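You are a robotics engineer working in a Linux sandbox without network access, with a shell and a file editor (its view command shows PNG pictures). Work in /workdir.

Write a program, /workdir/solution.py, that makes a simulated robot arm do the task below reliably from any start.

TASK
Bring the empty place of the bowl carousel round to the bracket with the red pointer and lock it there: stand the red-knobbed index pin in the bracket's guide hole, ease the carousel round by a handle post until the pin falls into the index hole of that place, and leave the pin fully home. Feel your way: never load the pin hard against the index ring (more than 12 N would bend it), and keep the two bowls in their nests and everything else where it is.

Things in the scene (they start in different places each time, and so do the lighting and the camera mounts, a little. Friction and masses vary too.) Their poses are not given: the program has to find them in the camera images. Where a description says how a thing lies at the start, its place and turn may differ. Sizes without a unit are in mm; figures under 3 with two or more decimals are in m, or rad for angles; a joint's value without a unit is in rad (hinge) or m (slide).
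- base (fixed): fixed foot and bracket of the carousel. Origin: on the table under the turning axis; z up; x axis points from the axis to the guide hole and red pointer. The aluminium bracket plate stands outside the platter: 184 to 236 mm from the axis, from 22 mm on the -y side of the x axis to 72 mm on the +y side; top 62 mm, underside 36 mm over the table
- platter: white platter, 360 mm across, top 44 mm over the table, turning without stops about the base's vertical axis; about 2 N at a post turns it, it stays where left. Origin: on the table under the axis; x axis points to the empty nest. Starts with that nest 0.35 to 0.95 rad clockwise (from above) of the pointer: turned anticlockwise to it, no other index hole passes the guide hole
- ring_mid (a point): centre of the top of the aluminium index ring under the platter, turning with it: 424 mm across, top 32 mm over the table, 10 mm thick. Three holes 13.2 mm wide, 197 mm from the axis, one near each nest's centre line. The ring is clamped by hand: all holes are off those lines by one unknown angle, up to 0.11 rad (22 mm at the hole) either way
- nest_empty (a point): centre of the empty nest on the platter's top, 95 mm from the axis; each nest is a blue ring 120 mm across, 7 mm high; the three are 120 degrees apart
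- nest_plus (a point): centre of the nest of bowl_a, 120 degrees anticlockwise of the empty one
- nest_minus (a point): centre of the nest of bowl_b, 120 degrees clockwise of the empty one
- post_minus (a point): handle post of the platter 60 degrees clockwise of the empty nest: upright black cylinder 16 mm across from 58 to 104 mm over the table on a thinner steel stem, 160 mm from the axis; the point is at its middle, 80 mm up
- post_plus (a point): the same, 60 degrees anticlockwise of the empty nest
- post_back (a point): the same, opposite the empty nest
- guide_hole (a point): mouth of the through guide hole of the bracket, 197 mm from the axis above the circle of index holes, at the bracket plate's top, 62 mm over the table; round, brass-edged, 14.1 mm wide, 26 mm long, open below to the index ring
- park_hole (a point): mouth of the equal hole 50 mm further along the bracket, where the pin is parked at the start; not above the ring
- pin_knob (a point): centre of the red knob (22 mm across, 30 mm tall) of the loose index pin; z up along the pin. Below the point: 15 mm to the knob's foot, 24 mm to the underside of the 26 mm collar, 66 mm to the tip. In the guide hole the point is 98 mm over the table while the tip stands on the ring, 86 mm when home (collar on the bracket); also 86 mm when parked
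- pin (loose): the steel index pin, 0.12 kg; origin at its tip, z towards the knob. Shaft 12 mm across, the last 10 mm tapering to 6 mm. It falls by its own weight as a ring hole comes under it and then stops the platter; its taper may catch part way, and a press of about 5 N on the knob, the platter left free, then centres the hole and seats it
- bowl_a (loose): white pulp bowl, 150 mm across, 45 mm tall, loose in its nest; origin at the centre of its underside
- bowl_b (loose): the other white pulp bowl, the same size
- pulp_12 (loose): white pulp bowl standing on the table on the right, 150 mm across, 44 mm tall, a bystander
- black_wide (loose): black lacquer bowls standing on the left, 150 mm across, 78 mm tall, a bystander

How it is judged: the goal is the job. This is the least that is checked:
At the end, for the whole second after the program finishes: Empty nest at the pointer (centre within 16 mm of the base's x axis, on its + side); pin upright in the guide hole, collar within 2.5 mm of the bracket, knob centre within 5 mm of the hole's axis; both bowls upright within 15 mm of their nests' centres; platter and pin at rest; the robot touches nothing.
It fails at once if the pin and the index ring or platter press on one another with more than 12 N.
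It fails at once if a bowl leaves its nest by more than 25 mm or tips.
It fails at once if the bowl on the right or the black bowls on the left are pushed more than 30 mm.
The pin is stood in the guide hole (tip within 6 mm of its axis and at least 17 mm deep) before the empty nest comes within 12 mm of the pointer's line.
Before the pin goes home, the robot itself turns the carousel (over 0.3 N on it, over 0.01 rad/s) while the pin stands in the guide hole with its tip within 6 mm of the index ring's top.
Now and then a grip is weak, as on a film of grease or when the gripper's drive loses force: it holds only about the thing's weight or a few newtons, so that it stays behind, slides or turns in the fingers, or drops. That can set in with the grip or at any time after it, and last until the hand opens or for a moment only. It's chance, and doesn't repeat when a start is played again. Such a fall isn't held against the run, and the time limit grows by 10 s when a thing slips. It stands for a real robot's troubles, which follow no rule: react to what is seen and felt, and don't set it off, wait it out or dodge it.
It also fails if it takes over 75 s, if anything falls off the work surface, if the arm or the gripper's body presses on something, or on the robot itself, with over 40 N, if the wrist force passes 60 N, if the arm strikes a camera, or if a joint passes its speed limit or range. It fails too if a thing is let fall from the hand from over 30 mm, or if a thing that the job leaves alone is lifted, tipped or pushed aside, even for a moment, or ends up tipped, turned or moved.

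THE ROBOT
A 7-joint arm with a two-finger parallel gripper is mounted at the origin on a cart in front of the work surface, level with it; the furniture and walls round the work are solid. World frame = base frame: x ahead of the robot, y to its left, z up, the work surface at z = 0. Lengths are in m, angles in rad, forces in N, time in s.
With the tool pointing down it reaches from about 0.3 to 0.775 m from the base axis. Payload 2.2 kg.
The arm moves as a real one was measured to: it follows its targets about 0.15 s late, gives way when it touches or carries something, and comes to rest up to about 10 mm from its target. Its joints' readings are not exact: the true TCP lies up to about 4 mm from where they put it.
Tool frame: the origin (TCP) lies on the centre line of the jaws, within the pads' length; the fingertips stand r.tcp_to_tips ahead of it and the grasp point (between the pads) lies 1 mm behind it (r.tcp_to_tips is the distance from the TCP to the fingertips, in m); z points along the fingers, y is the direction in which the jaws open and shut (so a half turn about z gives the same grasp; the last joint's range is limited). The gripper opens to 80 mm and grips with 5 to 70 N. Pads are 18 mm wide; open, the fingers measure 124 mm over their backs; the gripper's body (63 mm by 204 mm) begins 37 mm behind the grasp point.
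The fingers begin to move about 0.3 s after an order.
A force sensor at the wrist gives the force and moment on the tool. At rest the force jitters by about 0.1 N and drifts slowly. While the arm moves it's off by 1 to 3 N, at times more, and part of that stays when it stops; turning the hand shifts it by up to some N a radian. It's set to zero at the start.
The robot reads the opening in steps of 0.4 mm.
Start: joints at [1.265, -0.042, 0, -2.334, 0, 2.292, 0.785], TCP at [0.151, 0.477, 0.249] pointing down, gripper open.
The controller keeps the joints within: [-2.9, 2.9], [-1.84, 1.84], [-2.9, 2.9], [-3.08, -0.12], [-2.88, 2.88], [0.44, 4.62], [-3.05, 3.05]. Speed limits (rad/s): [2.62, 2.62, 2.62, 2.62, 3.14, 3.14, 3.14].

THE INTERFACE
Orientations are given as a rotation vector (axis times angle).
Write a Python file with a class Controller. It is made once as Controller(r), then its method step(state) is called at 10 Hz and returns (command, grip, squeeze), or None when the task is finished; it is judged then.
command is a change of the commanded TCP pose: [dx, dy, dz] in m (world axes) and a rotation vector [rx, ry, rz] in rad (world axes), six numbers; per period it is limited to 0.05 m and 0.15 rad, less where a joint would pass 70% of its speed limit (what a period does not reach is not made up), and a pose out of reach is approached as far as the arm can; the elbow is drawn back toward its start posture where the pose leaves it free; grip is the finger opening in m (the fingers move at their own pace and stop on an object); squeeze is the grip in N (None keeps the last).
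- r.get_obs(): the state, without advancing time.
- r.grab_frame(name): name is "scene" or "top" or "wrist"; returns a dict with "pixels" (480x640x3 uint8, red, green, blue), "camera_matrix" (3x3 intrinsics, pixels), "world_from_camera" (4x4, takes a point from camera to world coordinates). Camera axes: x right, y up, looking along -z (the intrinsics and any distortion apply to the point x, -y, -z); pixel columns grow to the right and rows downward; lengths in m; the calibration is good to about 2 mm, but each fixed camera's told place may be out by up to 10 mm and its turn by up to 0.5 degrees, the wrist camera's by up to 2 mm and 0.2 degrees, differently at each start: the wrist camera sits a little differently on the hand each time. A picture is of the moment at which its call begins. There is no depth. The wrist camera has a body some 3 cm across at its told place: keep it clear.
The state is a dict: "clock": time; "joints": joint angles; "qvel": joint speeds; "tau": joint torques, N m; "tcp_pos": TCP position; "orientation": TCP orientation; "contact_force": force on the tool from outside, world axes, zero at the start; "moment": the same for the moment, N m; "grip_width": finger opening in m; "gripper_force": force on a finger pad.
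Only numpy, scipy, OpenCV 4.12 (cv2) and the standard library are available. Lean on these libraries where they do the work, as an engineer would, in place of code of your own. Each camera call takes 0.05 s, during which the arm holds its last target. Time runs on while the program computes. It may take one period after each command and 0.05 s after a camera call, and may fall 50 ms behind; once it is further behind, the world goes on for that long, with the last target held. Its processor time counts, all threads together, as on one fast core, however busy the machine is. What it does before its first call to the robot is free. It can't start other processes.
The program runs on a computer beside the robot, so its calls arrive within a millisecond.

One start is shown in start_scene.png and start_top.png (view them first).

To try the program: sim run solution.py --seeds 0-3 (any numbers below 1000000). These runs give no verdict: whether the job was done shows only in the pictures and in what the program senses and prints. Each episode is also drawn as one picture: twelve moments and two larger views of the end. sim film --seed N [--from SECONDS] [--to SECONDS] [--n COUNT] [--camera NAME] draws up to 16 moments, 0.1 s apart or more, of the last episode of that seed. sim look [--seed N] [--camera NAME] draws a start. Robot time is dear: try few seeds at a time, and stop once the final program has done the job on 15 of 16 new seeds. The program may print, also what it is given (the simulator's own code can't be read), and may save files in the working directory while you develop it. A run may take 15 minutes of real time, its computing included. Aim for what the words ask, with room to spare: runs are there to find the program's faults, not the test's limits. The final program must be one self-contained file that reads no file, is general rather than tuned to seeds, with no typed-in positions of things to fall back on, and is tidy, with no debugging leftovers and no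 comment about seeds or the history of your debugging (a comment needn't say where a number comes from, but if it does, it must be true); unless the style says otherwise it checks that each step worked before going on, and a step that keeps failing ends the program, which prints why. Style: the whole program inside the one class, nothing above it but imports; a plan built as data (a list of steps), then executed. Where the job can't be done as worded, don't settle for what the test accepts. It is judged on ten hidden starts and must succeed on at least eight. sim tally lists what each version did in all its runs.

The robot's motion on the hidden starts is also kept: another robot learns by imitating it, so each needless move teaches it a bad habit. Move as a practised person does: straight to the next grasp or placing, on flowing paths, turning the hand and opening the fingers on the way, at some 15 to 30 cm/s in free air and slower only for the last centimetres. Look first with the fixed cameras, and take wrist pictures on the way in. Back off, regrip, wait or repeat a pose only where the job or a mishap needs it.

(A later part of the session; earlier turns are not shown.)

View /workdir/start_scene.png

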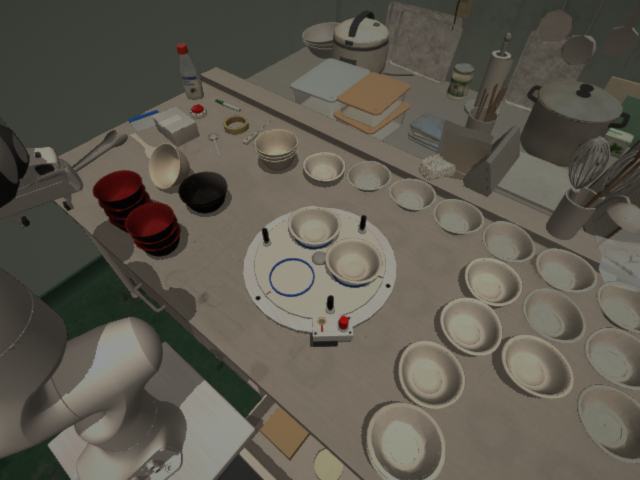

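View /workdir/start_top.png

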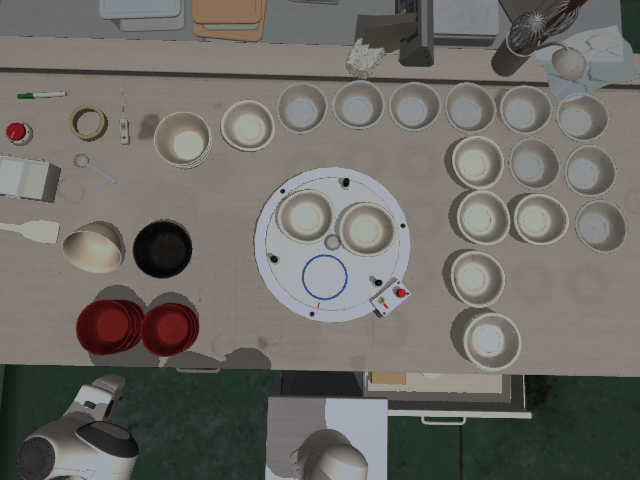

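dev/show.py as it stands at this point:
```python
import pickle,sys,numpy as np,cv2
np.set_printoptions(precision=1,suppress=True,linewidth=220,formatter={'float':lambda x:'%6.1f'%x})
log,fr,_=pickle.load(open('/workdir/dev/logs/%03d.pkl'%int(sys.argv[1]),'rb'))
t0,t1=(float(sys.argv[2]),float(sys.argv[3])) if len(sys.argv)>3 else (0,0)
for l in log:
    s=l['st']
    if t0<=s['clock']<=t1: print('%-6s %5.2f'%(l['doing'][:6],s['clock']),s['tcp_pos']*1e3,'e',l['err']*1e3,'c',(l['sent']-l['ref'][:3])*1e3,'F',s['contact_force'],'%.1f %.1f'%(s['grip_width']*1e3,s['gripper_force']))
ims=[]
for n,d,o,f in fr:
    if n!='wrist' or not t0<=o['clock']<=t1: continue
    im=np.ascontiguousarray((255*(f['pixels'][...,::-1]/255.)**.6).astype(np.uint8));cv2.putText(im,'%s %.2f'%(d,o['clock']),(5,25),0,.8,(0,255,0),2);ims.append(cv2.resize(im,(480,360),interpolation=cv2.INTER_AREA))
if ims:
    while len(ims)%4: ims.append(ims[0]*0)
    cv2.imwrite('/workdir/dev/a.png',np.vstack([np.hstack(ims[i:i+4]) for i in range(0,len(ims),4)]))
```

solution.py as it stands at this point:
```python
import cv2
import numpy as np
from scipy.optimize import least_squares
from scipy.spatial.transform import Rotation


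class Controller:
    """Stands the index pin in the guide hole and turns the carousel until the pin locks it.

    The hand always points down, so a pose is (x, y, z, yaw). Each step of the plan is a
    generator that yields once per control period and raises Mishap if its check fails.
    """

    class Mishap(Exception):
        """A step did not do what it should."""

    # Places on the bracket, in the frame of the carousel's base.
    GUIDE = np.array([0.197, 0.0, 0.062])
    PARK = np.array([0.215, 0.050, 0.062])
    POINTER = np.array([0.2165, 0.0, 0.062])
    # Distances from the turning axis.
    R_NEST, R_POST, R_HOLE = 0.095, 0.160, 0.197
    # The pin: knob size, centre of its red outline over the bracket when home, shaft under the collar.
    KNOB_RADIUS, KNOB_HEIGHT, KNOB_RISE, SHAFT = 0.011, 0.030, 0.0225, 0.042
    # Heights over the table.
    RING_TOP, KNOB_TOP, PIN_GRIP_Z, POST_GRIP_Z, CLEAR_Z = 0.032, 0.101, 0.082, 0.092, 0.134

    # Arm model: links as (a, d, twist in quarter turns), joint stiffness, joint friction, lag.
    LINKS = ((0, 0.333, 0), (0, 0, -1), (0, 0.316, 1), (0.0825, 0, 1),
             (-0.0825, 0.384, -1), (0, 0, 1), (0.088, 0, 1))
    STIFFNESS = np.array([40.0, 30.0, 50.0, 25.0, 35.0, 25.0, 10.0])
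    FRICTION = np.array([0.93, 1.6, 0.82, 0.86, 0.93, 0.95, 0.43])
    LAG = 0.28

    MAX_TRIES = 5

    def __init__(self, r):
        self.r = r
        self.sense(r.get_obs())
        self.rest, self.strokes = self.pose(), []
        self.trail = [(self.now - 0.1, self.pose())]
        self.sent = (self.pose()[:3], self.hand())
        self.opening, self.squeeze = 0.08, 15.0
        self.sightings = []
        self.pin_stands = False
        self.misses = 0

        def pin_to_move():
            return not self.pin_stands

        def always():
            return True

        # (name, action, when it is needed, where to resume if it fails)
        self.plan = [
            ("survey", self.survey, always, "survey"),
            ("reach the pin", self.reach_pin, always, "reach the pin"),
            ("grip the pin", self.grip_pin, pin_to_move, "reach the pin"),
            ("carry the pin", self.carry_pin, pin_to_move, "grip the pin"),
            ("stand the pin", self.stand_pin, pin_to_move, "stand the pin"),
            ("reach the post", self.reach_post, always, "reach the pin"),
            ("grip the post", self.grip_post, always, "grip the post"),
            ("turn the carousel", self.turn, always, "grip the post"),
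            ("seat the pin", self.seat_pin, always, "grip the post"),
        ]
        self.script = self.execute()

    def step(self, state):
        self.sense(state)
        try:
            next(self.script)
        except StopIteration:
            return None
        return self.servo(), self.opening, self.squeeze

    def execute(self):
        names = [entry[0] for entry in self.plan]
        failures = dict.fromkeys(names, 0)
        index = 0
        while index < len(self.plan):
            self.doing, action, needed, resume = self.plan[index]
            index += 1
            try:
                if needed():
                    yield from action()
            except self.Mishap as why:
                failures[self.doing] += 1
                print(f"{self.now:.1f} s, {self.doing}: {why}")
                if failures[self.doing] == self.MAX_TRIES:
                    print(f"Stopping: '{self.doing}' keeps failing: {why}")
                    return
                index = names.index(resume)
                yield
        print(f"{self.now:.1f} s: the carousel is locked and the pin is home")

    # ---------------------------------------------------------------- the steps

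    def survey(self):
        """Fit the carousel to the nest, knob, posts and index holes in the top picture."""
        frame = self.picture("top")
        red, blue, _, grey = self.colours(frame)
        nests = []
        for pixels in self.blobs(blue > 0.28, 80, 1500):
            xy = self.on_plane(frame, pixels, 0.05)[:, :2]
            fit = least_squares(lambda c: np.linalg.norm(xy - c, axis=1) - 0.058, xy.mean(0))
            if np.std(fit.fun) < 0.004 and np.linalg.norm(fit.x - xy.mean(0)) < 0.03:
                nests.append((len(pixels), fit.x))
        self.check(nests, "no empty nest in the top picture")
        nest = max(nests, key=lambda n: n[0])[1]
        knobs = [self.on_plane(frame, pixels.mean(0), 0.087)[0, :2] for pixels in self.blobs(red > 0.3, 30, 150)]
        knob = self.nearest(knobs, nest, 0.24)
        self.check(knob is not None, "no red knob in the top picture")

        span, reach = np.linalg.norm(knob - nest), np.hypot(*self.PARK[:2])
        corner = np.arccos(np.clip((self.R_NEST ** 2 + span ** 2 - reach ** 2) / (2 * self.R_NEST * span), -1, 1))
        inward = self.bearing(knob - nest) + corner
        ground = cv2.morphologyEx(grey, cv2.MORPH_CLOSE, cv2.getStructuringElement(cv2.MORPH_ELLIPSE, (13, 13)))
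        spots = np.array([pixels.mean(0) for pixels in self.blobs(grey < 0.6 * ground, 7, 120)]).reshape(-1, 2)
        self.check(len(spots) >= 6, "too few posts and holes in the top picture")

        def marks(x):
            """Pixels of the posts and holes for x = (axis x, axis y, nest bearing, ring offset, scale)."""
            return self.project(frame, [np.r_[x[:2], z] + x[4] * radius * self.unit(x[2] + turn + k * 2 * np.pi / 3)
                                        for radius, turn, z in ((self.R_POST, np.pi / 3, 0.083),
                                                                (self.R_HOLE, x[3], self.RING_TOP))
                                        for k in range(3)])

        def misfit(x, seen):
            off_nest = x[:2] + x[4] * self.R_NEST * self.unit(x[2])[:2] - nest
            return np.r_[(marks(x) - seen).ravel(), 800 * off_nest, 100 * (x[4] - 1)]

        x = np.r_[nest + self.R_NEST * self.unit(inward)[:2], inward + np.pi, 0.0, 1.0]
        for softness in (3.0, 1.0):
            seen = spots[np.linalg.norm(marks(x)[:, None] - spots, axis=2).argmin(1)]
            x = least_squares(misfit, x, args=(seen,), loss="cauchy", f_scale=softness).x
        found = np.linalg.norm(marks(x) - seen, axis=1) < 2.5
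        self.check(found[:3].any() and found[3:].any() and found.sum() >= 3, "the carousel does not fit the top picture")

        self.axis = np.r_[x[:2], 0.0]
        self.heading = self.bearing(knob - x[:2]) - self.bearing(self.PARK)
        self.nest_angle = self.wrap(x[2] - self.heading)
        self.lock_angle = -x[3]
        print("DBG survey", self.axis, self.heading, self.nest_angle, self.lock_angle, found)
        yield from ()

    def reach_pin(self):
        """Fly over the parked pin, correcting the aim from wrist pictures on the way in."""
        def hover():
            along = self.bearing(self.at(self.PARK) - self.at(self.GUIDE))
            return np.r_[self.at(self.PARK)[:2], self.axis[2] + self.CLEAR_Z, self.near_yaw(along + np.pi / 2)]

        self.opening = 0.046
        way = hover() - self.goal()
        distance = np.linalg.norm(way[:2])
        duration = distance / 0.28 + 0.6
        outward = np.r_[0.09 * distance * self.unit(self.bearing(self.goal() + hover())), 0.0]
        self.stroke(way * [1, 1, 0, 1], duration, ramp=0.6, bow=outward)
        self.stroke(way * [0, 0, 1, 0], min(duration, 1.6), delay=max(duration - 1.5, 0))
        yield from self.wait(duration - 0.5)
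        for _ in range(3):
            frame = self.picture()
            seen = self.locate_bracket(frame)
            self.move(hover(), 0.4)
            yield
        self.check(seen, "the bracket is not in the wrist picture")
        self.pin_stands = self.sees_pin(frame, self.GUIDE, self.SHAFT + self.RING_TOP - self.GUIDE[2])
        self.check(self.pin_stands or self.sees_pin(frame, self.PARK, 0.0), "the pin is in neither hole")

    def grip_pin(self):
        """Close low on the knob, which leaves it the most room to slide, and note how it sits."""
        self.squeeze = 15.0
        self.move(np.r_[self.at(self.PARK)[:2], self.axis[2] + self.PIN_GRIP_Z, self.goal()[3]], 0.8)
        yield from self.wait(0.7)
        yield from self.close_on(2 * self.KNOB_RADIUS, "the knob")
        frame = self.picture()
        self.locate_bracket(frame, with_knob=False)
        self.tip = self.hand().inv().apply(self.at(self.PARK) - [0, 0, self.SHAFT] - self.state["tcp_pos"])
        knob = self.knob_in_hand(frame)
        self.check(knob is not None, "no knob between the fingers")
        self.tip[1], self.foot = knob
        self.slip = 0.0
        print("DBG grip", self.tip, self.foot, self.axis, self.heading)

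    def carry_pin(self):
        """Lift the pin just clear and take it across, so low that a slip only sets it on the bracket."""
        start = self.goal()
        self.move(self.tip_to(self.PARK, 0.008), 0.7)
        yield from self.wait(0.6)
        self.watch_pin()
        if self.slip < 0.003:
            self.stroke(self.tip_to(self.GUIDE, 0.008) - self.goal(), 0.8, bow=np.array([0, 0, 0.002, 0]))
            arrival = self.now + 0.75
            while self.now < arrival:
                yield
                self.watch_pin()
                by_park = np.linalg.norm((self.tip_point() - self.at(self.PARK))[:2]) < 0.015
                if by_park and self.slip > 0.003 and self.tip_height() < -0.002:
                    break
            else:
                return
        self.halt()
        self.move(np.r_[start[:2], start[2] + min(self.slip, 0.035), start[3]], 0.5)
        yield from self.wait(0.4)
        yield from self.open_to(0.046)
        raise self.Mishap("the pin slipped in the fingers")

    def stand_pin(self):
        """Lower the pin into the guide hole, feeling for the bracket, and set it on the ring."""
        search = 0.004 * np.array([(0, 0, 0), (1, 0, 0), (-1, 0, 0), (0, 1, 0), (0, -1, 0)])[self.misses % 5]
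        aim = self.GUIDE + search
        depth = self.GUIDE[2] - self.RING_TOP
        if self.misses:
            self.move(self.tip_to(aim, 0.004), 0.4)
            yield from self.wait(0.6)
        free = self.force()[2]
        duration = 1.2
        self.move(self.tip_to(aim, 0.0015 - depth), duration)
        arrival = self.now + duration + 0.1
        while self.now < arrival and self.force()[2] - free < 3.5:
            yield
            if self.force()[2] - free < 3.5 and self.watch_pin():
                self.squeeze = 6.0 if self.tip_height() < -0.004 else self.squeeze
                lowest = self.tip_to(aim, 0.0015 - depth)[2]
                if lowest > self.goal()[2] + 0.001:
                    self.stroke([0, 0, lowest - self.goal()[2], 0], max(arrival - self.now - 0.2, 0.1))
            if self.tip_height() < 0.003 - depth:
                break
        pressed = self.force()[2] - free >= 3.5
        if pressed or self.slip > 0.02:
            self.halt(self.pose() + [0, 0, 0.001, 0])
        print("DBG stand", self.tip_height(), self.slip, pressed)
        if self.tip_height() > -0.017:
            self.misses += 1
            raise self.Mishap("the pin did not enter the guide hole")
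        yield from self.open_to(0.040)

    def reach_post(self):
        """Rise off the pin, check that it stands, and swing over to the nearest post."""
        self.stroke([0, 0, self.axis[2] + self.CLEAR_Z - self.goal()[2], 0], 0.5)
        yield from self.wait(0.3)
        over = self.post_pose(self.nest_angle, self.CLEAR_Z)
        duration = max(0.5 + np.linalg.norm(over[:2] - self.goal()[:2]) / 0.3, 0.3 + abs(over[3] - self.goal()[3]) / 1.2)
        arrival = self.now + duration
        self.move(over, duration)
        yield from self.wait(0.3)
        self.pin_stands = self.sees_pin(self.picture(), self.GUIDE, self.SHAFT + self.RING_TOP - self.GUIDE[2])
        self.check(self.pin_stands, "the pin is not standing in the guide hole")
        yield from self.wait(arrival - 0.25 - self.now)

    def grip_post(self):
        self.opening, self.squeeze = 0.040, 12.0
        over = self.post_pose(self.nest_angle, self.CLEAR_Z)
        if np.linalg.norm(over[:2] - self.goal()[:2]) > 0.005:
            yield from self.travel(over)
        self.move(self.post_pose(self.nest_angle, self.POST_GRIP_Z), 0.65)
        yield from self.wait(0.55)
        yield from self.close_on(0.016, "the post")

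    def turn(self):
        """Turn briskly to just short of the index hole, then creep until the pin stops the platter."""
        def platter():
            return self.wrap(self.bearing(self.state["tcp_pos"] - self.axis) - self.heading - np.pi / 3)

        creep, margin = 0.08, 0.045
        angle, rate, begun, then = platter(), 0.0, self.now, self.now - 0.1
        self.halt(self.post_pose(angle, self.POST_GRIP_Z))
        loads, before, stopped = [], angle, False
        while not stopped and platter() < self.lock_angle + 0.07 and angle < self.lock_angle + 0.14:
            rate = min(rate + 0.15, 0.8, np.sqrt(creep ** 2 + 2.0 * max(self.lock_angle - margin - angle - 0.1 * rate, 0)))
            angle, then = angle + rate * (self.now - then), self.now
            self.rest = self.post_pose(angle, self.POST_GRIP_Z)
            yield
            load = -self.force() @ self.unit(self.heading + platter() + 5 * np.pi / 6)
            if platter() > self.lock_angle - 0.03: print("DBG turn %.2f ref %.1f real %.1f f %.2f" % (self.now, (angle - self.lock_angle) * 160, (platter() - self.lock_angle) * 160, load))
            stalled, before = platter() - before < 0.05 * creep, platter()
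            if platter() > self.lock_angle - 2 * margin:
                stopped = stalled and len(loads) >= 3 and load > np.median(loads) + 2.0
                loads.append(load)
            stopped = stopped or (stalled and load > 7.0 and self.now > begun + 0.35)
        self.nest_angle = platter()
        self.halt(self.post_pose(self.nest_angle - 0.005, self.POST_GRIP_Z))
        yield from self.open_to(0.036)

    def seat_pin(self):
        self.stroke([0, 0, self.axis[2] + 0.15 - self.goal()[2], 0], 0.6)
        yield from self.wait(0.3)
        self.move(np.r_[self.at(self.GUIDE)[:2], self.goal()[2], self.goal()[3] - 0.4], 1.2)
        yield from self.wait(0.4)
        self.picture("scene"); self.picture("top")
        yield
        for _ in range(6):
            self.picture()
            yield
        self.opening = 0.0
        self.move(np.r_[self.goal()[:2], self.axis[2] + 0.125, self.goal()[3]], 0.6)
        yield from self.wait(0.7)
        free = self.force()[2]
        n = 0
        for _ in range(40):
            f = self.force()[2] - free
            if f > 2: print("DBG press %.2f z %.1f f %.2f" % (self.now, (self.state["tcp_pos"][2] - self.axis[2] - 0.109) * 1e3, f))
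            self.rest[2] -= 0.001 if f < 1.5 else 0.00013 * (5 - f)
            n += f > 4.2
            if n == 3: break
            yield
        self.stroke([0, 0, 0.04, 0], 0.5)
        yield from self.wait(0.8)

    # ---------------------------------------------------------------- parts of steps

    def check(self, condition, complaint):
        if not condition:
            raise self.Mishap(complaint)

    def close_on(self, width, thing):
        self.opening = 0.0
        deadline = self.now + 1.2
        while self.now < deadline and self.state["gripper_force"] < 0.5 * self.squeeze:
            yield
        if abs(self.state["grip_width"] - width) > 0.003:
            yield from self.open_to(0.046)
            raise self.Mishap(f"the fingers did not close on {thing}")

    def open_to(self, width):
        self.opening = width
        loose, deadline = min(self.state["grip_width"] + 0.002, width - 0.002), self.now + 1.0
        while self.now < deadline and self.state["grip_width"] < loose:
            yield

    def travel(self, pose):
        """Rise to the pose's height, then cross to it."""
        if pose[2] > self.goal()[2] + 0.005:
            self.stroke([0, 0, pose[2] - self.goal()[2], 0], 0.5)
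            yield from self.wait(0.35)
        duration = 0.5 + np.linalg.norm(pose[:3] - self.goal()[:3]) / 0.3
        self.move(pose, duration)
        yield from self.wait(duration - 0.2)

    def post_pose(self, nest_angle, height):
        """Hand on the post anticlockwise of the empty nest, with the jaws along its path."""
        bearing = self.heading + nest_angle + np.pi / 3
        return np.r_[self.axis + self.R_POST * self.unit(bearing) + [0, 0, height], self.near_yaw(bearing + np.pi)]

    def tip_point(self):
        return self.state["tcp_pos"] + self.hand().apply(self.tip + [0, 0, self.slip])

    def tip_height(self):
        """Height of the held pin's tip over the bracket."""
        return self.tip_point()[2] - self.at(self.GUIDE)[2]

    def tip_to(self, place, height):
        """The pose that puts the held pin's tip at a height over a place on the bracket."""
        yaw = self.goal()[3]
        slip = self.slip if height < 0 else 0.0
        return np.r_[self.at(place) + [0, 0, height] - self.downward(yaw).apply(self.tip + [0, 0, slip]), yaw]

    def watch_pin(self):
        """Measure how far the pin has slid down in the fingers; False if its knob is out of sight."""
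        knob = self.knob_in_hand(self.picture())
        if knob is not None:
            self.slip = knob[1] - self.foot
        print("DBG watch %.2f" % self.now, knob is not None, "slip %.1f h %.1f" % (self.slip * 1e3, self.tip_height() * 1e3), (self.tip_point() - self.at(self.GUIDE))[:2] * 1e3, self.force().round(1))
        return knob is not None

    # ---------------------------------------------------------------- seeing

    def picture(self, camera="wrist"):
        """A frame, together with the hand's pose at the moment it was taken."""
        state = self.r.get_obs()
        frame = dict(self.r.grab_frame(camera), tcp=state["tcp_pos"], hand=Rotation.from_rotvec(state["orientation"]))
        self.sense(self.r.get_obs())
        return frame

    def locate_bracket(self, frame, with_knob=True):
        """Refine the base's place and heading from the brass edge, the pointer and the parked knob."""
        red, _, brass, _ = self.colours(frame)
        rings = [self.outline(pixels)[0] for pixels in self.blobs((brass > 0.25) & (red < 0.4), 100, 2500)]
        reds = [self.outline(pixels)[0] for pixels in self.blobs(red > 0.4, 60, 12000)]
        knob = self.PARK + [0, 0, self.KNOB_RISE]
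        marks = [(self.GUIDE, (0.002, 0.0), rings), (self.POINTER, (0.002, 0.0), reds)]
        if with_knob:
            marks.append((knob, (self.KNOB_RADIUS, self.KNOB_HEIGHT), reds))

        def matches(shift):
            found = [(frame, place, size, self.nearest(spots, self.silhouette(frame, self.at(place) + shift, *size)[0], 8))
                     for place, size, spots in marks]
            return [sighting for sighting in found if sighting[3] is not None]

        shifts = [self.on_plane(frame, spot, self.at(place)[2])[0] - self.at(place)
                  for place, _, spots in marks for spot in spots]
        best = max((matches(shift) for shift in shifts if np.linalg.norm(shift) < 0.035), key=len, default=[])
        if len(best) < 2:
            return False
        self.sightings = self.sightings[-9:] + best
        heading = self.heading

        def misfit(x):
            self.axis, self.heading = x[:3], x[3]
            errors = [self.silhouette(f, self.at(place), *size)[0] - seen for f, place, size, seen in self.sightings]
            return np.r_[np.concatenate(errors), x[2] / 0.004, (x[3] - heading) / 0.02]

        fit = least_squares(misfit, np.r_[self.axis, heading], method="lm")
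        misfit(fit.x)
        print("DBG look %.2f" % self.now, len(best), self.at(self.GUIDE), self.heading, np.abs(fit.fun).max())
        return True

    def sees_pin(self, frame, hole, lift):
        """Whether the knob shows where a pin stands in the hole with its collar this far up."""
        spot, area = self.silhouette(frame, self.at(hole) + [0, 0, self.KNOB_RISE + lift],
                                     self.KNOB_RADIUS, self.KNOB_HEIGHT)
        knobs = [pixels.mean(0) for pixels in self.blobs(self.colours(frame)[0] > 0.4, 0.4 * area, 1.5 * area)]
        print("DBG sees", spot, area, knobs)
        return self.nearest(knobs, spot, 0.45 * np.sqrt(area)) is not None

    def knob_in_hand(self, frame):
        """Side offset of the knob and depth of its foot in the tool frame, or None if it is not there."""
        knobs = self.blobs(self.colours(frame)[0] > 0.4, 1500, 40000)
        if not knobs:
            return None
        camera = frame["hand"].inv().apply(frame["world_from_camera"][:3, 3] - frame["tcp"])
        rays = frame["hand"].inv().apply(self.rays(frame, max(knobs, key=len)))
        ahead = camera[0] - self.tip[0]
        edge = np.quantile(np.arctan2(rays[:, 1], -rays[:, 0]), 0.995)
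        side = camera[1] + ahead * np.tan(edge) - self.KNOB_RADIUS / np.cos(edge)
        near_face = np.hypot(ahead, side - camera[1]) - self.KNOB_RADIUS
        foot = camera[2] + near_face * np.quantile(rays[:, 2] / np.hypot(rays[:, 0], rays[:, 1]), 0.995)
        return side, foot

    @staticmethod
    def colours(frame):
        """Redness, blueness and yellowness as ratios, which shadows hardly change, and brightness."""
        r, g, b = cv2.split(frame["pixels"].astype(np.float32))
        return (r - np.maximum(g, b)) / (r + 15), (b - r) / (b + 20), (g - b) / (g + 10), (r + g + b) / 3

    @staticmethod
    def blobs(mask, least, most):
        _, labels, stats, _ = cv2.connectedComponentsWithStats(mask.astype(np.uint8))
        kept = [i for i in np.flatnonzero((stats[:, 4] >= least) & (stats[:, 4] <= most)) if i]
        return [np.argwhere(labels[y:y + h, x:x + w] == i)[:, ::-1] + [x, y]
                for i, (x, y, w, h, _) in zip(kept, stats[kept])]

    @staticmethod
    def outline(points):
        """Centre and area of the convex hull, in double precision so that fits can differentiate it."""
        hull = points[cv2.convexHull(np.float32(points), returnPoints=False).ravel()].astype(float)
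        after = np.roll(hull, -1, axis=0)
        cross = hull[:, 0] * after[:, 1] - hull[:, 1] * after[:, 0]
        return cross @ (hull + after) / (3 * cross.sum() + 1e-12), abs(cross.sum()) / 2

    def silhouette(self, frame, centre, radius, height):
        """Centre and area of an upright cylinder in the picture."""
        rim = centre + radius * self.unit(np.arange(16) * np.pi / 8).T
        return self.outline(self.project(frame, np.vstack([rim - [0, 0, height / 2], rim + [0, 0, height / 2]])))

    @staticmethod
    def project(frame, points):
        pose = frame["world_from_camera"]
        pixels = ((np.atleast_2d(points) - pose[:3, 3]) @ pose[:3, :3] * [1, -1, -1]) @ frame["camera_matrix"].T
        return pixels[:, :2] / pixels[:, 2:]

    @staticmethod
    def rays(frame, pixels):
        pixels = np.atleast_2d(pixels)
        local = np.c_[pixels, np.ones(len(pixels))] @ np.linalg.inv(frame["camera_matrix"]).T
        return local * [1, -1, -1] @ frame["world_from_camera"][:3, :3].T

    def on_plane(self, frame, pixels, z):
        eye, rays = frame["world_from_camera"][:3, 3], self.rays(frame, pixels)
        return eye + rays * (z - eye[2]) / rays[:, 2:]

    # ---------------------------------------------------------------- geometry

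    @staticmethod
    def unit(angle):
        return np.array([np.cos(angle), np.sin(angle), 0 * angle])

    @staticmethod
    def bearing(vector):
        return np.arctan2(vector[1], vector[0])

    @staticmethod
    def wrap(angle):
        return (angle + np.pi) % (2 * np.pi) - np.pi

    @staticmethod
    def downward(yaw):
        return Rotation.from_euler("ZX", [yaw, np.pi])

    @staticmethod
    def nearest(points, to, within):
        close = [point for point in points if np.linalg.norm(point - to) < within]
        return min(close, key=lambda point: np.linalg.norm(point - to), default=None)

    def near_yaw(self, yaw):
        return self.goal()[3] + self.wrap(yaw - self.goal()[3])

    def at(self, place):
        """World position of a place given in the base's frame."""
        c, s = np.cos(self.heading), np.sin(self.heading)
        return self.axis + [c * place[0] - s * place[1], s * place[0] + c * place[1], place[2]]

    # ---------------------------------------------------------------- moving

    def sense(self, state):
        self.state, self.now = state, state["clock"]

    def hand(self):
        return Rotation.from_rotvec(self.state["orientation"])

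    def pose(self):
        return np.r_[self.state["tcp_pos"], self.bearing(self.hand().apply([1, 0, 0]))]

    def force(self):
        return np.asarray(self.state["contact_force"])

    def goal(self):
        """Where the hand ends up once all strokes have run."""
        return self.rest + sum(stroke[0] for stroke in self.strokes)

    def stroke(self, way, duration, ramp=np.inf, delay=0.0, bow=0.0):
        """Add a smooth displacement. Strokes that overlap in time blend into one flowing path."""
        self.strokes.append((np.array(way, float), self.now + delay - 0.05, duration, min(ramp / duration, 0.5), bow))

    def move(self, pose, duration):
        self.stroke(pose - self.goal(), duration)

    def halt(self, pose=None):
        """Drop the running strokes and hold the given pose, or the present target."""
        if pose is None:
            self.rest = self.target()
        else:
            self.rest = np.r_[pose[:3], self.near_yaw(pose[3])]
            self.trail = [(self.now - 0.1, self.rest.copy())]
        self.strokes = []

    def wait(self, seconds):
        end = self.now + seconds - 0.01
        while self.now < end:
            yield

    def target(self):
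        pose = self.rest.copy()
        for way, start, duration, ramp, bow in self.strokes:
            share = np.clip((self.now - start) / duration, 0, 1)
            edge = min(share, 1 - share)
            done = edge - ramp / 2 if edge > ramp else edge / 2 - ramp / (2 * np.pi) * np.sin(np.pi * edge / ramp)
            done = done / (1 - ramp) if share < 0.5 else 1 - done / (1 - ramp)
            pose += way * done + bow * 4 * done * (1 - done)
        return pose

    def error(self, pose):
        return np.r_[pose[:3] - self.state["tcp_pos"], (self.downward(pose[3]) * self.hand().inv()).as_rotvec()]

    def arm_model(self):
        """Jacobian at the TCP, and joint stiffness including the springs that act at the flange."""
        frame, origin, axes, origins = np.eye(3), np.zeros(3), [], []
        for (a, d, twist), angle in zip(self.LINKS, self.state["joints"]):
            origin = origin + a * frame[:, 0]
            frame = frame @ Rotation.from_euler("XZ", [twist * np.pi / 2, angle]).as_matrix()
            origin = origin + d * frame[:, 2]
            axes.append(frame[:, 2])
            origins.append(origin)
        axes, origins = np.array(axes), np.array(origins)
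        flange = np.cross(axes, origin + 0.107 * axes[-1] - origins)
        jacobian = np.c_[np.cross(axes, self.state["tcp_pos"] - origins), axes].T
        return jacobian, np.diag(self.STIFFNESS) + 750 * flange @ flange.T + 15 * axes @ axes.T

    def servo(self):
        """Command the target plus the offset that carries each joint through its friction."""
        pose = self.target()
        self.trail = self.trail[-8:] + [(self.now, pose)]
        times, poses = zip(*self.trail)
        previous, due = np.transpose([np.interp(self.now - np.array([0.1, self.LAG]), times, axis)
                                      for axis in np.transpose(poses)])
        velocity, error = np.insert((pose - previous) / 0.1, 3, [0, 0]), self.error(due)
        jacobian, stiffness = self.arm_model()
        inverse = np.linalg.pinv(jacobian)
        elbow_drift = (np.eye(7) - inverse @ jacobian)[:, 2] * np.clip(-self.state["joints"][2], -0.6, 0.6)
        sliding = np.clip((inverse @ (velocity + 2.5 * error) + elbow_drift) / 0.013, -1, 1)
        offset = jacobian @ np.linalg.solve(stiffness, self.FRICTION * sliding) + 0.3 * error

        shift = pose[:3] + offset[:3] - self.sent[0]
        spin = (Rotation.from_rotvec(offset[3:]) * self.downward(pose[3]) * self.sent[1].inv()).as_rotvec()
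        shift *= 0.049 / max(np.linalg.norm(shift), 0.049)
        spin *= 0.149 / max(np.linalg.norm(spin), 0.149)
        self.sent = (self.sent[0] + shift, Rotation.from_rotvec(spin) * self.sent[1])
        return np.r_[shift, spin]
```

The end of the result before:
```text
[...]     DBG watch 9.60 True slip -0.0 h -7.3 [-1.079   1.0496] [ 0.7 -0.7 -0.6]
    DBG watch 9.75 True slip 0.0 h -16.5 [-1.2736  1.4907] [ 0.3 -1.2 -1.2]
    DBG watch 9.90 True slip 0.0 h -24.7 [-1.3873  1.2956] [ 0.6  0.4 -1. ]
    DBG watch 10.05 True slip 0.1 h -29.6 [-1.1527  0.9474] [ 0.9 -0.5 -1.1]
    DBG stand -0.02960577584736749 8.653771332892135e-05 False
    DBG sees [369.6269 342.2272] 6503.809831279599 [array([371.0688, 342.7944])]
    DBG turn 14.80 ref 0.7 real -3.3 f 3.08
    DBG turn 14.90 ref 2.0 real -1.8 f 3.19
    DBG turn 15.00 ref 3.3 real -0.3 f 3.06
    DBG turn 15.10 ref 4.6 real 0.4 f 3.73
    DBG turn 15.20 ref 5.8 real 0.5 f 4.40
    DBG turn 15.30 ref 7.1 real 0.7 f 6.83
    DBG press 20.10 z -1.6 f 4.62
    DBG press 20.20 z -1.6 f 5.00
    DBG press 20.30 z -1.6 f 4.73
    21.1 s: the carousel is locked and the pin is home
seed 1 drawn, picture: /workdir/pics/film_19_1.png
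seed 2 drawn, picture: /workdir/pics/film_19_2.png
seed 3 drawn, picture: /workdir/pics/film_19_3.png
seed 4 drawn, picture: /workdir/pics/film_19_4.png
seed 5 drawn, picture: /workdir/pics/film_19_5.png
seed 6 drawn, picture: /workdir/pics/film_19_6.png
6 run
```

```bash
cd /workdir; cat > dev/masks.py <<'E'
import pickle,sys;sys.path.insert(0,'dev');sys.path.insert(0,'.')
from solution import *
rows=[]
for k in map(int,sys.argv[1:]):
    log,fr,E=pickle.load(open('dev/logs/%03d.pkl'%k,'rb'));ims=[]
    for n,d,o,f in [x for x in fr if x[0]=='wrist'][:4]:
        red,blue,brass,gray=Controller.colours(f);im=(255*(f['pixels'][...,::-1]/255.)**.7).astype(np.uint8)
        for m,c in ((red>.4,(0,255,0)),((brass>.25)&(red<.4),(255,255,0))):
            m=m.astype(np.uint8);im[(m-cv2.erode(m,np.ones((3,3))))>0]=c
        ims.append(im[150:,160:])
    rows.append(np.hstack(ims))
cv2.imwrite('dev/a.png',np.vstack(rows))
E
python3 dev/masks.py 2 4 5 3; python3 dev/show.py 4 4.6 7.8 > /tmp/o; cp dev/a.png dev/b.png; cat /tmp/o;  python3 dev/masks.py 2 4 5 3
```

View /workdir/dev/a.png

View /workdir/pics/film_19_1.png

```text
grip t  4.60 [ 512.9 -206.7   84.4] e [  -0.6   -0.9   -0.1   -0.2    0.4    2.6] c [  -1.5   -0.2    3.0] F [   0.1   -0.4    0.2] 30.2 0.0
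carry   4.75 [ 512.8 -208.2   84.7] e [  -0.5    0.5   -0.4    1.6    2.6    3.1] c [  -2.7    1.1    3.3] F [   2.2   -1.1    0.3] 21.5 14.9
carry   4.85 [ 513.1 -208.0   84.7] e [  -0.8    0.3   -0.4    2.2    2.6    2.7] c [  -5.6    2.8    4.0] F [   0.8   -1.2    0.5] 21.5 14.9
carry   4.95 [ 513.0 -208.0   84.7] e [  -0.7    0.4   -0.3    2.4    1.8    2.5] c [  -6.1    2.8    4.1] F [   2.1   -2.3   -0.6] 21.5 15.0
carry   5.05 [ 513.1 -208.2   85.0] e [  -0.7    0.5    0.0    2.6    1.6    2.4] c [  -7.0    1.0    4.5] F [   1.6   -2.1   -2.2] 21.5 15.0
carry   5.15 [ 513.2 -208.3   87.9] e [  -0.8    0.5    1.1    2.9    0.7    2.2] c [  -7.1    0.8    4.8] F [   1.0   -1.1   -2.6] 21.5 15.0
carry   5.25 [ 513.5 -208.6   97.1] e [  -0.7    0.5    1.6    3.7   -2.2    1.6] c [  -6.2    2.8    4.6] F [   0.5   -1.8   -2.3] 21.5 15.0
carry   5.40 [ 514.4 -208.7  120.0] e [  -1.0   -0.1   -1.1    0.7   -0.7    2.1] c [  -5.9    2.2    3.7] F [   0.3    0.2    0.7] 17.0 0.0
carry   5.50 [ 514.9 -207.8  133.3] e [  -1.1   -1.4   -4.2   -5.3    3.6    2.6] c [   1.4   -3.0   -5.3] F [   0.1   -0.6    0.8] 2.6 0.0
carry   5.60 [ 513.6 -207.1  138.2] e [   0.3   -2.2   -5.1   -7.5    3.4    2.6] c [   3.1   -1.2   -5.9] F [   0.3   -0.4    1.5] 0.4 0.0
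carry   5.70 [ 511.8 -207.1  134.9] e [   2.1   -2.2   -1.2   -5.0   -0.9    2.5] c [   3.6   -1.2   -4.7] F [  -0.6    0.4    1.4] 0.4 0.0
carry   5.80 [ 510.9 -206.2  125.8] e [   2.7   -2.8    2.9   -4.1    0.1    1.6] c [   6.4   -4.8   -3.1] F [  -0.3   -0.2   -0.3] 0.4 0.0
carry   5.90 [ 510.5 -205.4  114.2] e [   2.5   -3.0    4.8   -3.9   -0.1    0.5] c [  -1.2   -0.4    4.8] F [  -1.1    0.6   -0.5] 0.4 0.0
carry   6.00 [ 513.1 -206.5  111.5] e [  -0.6   -1.4   -1.2    0.1    6.3    0.8] c [  -0.1   -1.1   -1.1] F [  -1.3    0.4    2.8] 0.4 1.4
carry   6.10 [ 512.6 -206.1  111.3] e [  -0.3   -1.6   -4.1   -1.1    3.2    2.0] c [   4.6   -3.9   -5.3] F [  -1.0    0.2    2.1] 0.4 1.1
carry   6.20 [ 512.0 -205.4  110.8] e [   0.2   -2.2   -3.7   -2.9   -0.3    2.1] c [   4.7   -4.1   -5.2] F [  -1.3    0.7    5.1] 6.4 2.3
grip t  6.30 [ 512.7 -205.4  111.0] e [  -0.4   -2.3   -4.0   -1.9    0.9    2.1] c [   4.2   -3.9   -5.3] F [  -6.8    5.6   12.8] 16.3 5.7
grip t  6.40 [ 511.6 -202.7  111.0] e [   0.6   -4.9   -3.9   -3.8   -0.8    2.3] c [   5.7   -5.4   -5.3] F [  -7.9    6.6   12.2] 26.1 5.9
grip t  6.50 [ 511.5 -201.6  110.7] e [   0.8   -6.0   -3.6   -4.3   -1.9    2.1] c [   5.7   -6.0   -5.2] F [  -8.5    7.1   13.2] 35.9 6.2
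grip t  6.60 [ 511.3 -201.9  110.2] e [   1.0   -5.7   -3.4   -4.4   -2.1    0.0] c [   6.1   -5.1   -5.2] F [   0.1    0.8    1.6] 44.2 0.0
grip t  6.70 [ 510.9 -206.0  106.5] e [   1.4   -1.6   -0.9    0.3    0.1    0.6] c [   6.6   -3.1   -4.5] F [  -0.3    0.3    0.2] 45.7 0.0
grip t  6.80 [ 510.5 -208.4  100.0] e [   1.8    0.7    2.4   -0.1    0.1    1.9] c [   6.2   -3.3   -3.5] F [   0.1   -0.9   -0.7] 46.1 0.0
grip t  6.90 [ 511.0 -207.7   93.6] e [   1.3    0.0    3.8   -2.2   -0.2    1.2] c [   5.9   -3.5   -3.1] F [   0.2   -0.4   -1.2] 46.1 0.0
grip t  7.00 [ 511.8 -206.4   88.8] e [   0.5   -1.3    3.3   -2.2   -0.6   -0.9] c [   1.9   -1.9   -0.2] F [   0.7   -0.3   -0.5] 46.1 0.0
grip t  7.10 [ 512.1 -206.0   85.7] e [   0.2   -1.6    2.0   -1.0   -1.0    0.7] c [  -2.0    0.0    3.4] F [   0.7    0.1   -0.5] 46.1 0.0
grip t  7.20 [ 511.8 -206.0   84.8] e [   0.5   -1.6    0.4   -0.8   -2.6    2.2] c [   1.2   -1.7    0.0] F [   0.2   -0.3   -0.0] 46.1 0.0
grip t  7.30 [ 511.7 -206.1   84.7] e [   0.6   -1.5   -0.2   -1.3   -2.5    2.7] c [   2.4   -2.3   -1.4] F [   0.3   -0.3   -0.1] 46.1 0.0
grip t  7.40 [ 511.6 -206.2   84.6] e [   0.7   -1.4   -0.1   -1.8   -2.7    1.8] c [   2.5   -2.2   -1.4] F [  -0.1   -0.3   -0.7] 39.7 0.0
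grip t  7.50 [ 511.5 -206.4   84.5] e [   0.8   -1.3   -0.0   -1.9   -2.9    1.1] c [   2.5   -2.2   -1.2] F [   0.3   -0.3   -0.1] 30.2 0.0
carry   7.65 [ 512.6 -208.0   85.2] e [  -0.3    0.4   -0.7    1.9    2.1    2.4] c [  -1.0   -0.1    0.1] F [   0.8   -1.4   -0.5] 21.5 14.8
carry   7.75 [ 512.6 -207.9   85.1] e [  -0.3    0.2   -0.6    1.8    1.9    2.6] c [  -4.7    1.8    4.0] F [   1.1   -1.6    0.7] 21.5 14.8
```

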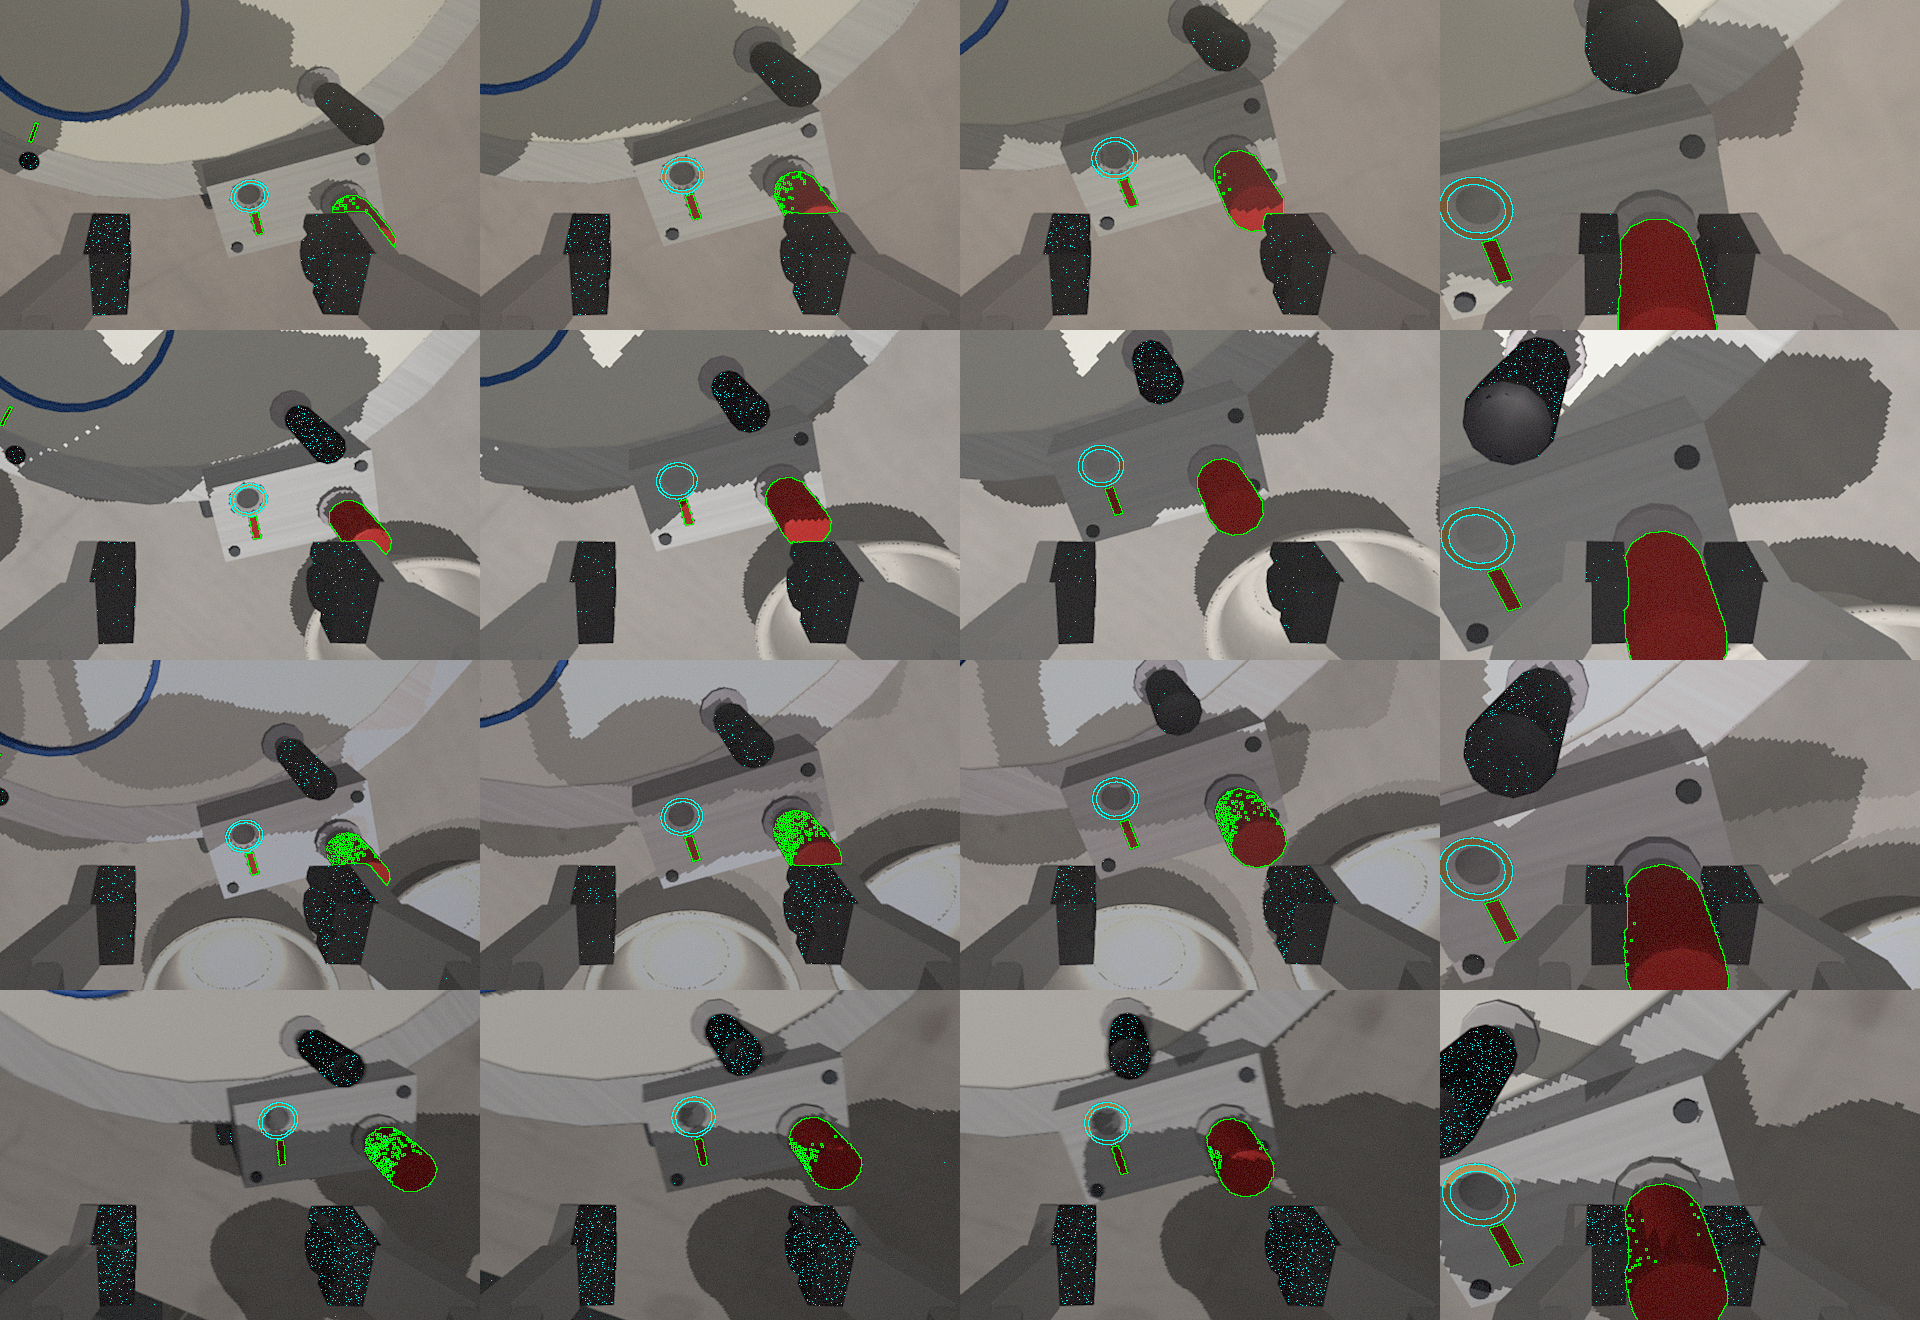

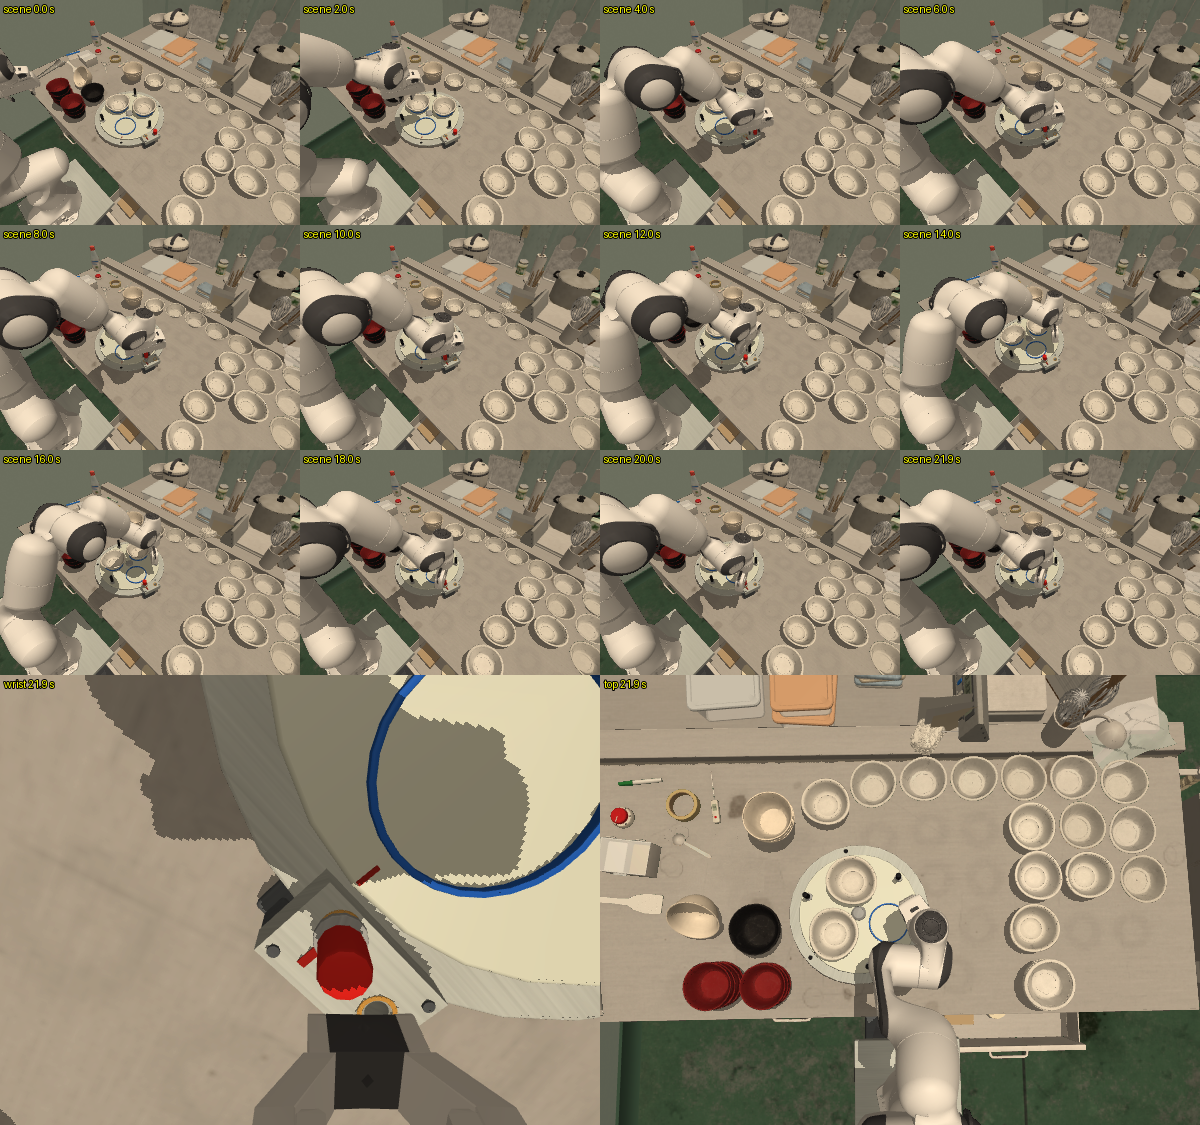

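```bash
cd /workdir; python3 - <<'E'
s=open('solution.py').read()
s=s.replace('''        r, g, b = cv2.split(frame["pixels"].astype(np.float32))
        return (r - np.maximum(g, b)) / (r + 15), (b - r) / (b + 20), (g - b) / (g + 10), (r + g + b) / 3''','''        r, g, b = cv2.split(cv2.GaussianBlur(frame["pixels"].astype(np.float32), (3, 3), 0.6))
        red = (r - np.maximum(g, b) - np.maximum(g - b, 0)) / (r + 15)
        brass = (np.minimum(r, g) - b) / (g + 10)
        return red > 0.25, (b - r) / (b + 20) > 0.27, (brass > 0.25) & (red < 0.25), (r + g + b) / 3''').replace("Redness, blueness and yellowness as ratios, which shadows hardly change, and brightness.","Red, blue and brass masks, from colour ratios that shadows hardly change, and brightness.")
s=s.replace("blue > 0.28","blue").replace("red > 0.3,","red,").replace("(brass > 0.25) & (red < 0.4)","brass").replace("red > 0.4","red").replace("[0] > 0.4","[0]")
open('solution.py','w').write(s)
E
cat > dev/home.py <<'E'
import pickle,sys;sys.path.insert(0,'dev');sys.path.insert(0,'.')
from solution import *
np.set_printoptions(precision=2,suppress=True,linewidth=200)
c=Controller.__new__(Controller);rows=[]
for k in range(1,8):
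    log,fr,E=pickle.load(open('dev/logs/%03d.pkl'%k,'rb'));c.axis,c.heading=E['axis'],E['heading']
    ims=[];K=c.at(c.GUIDE+[0,0,c.KNOB_RISE]);V=[];W=[]
    for n,d,o,f in fr:
        if d!='seat the pin':continue
        if n!='wrist':
            u=c.project(f,K)[0].astype(int);ims.append(cv2.resize(f['pixels'][u[1]-25:u[1]+25,u[0]-25:u[0]+25,::-1],None,fx=5,fy=5,interpolation=cv2.INTER_NEAREST));continue
        red,_,brass,_=c.colours(f);spot,area=c.silhouette(f,K,.011,.03)
        if not 60<spot[0]<580: continue
        m=cv2.morphologyEx(red.astype(np.uint8),cv2.MORPH_OPEN,cv2.getStructuringElement(cv2.MORPH_ELLIPSE,(21,21)))
        B=c.blobs(m,.5*area,2*area)
        if B: V.append((f,B[0].mean(0),len(B[0]),len(B[0])/area,o['clock']))
        r=c.nearest([c.outline(p)[0] for p in c.blobs(brass,100,2500) if c.outline(p)[1]>.95*c.silhouette(f,c.at(c.PARK),.0107,0)[1]],c.project(f,c.at(c.PARK))[0],30)
        if r is not None: W.append((f,r))
    out=[]
    for VV in (V,V[:2],V[:3]):
        s=least_squares(lambda x:np.concatenate([c.silhouette(f,x,.011,.03)[0]-p for f,p,*_ in VV]),K,method='lm');out.append((s.x-K)*1e3)
    s2=least_squares(lambda x:np.concatenate([c.project(f,x)[0]-p for f,p in W]),c.at(c.PARK))
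    print(k,*out,'ring',len(W),(s2.x-c.at(c.PARK))*1e3,'area',np.array([v[3] for v in V]))
    rows.append(np.vstack(ims))
cv2.imwrite('dev/a.png',np.hstack(rows))
E
python3 dev/home.py
```

View /workdir/dev/a.png

```text
1 [-0.46 -1.61  0.66] [-0.56 -1.89  0.71] [-0.58 -1.81  0.49] ring 4 [-0.42 -1.03  0.04] area [0.92 0.93 0.93 0.92]
2 [-2.52 -3.04 12.5 ] [-2.44 -3.21 12.66] [-2.5  -3.13 12.5 ] ring 4 [-2.04 -8.18  0.43] area [1.12 1.06 1.03 1.03]
3 [-1.46 -0.82  1.95] [-1.83 -1.43  1.2 ] [-1.66 -1.15  1.5 ] ring 4 [-1.1   0.47  1.16] area [0.88 0.88 0.89 0.89]
4 [-0.94 -1.63  0.47] [-0.89 -1.68  0.75] [-0.95 -1.74  0.43] ring 4 [-1.83 -0.99  0.65] area [0.92 0.93 0.94 0.93]
5 [-0.77 -2.45  0.02] [-0.72 -2.42  0.39] [-0.76 -2.48  0.08] ring 4 [-2.11 -2.95 -0.19] area [0.91 0.91 0.92 0.91]
6 [-2.74 -0.15  1.45] [-2.58 -0.17  1.92] [-2.75 -0.24  1.46] ring 3 [-2.38  0.78  1.03] area [0.92 0.9  0.91 0.89]
7 [-0.93 -1.25  0.31] [-0.79 -1.25  0.86] [-0.95 -1.38  0.29] ring 4 [-1.02 -0.15  0.29] area [0.91 0.9  0.92 0.91]
```

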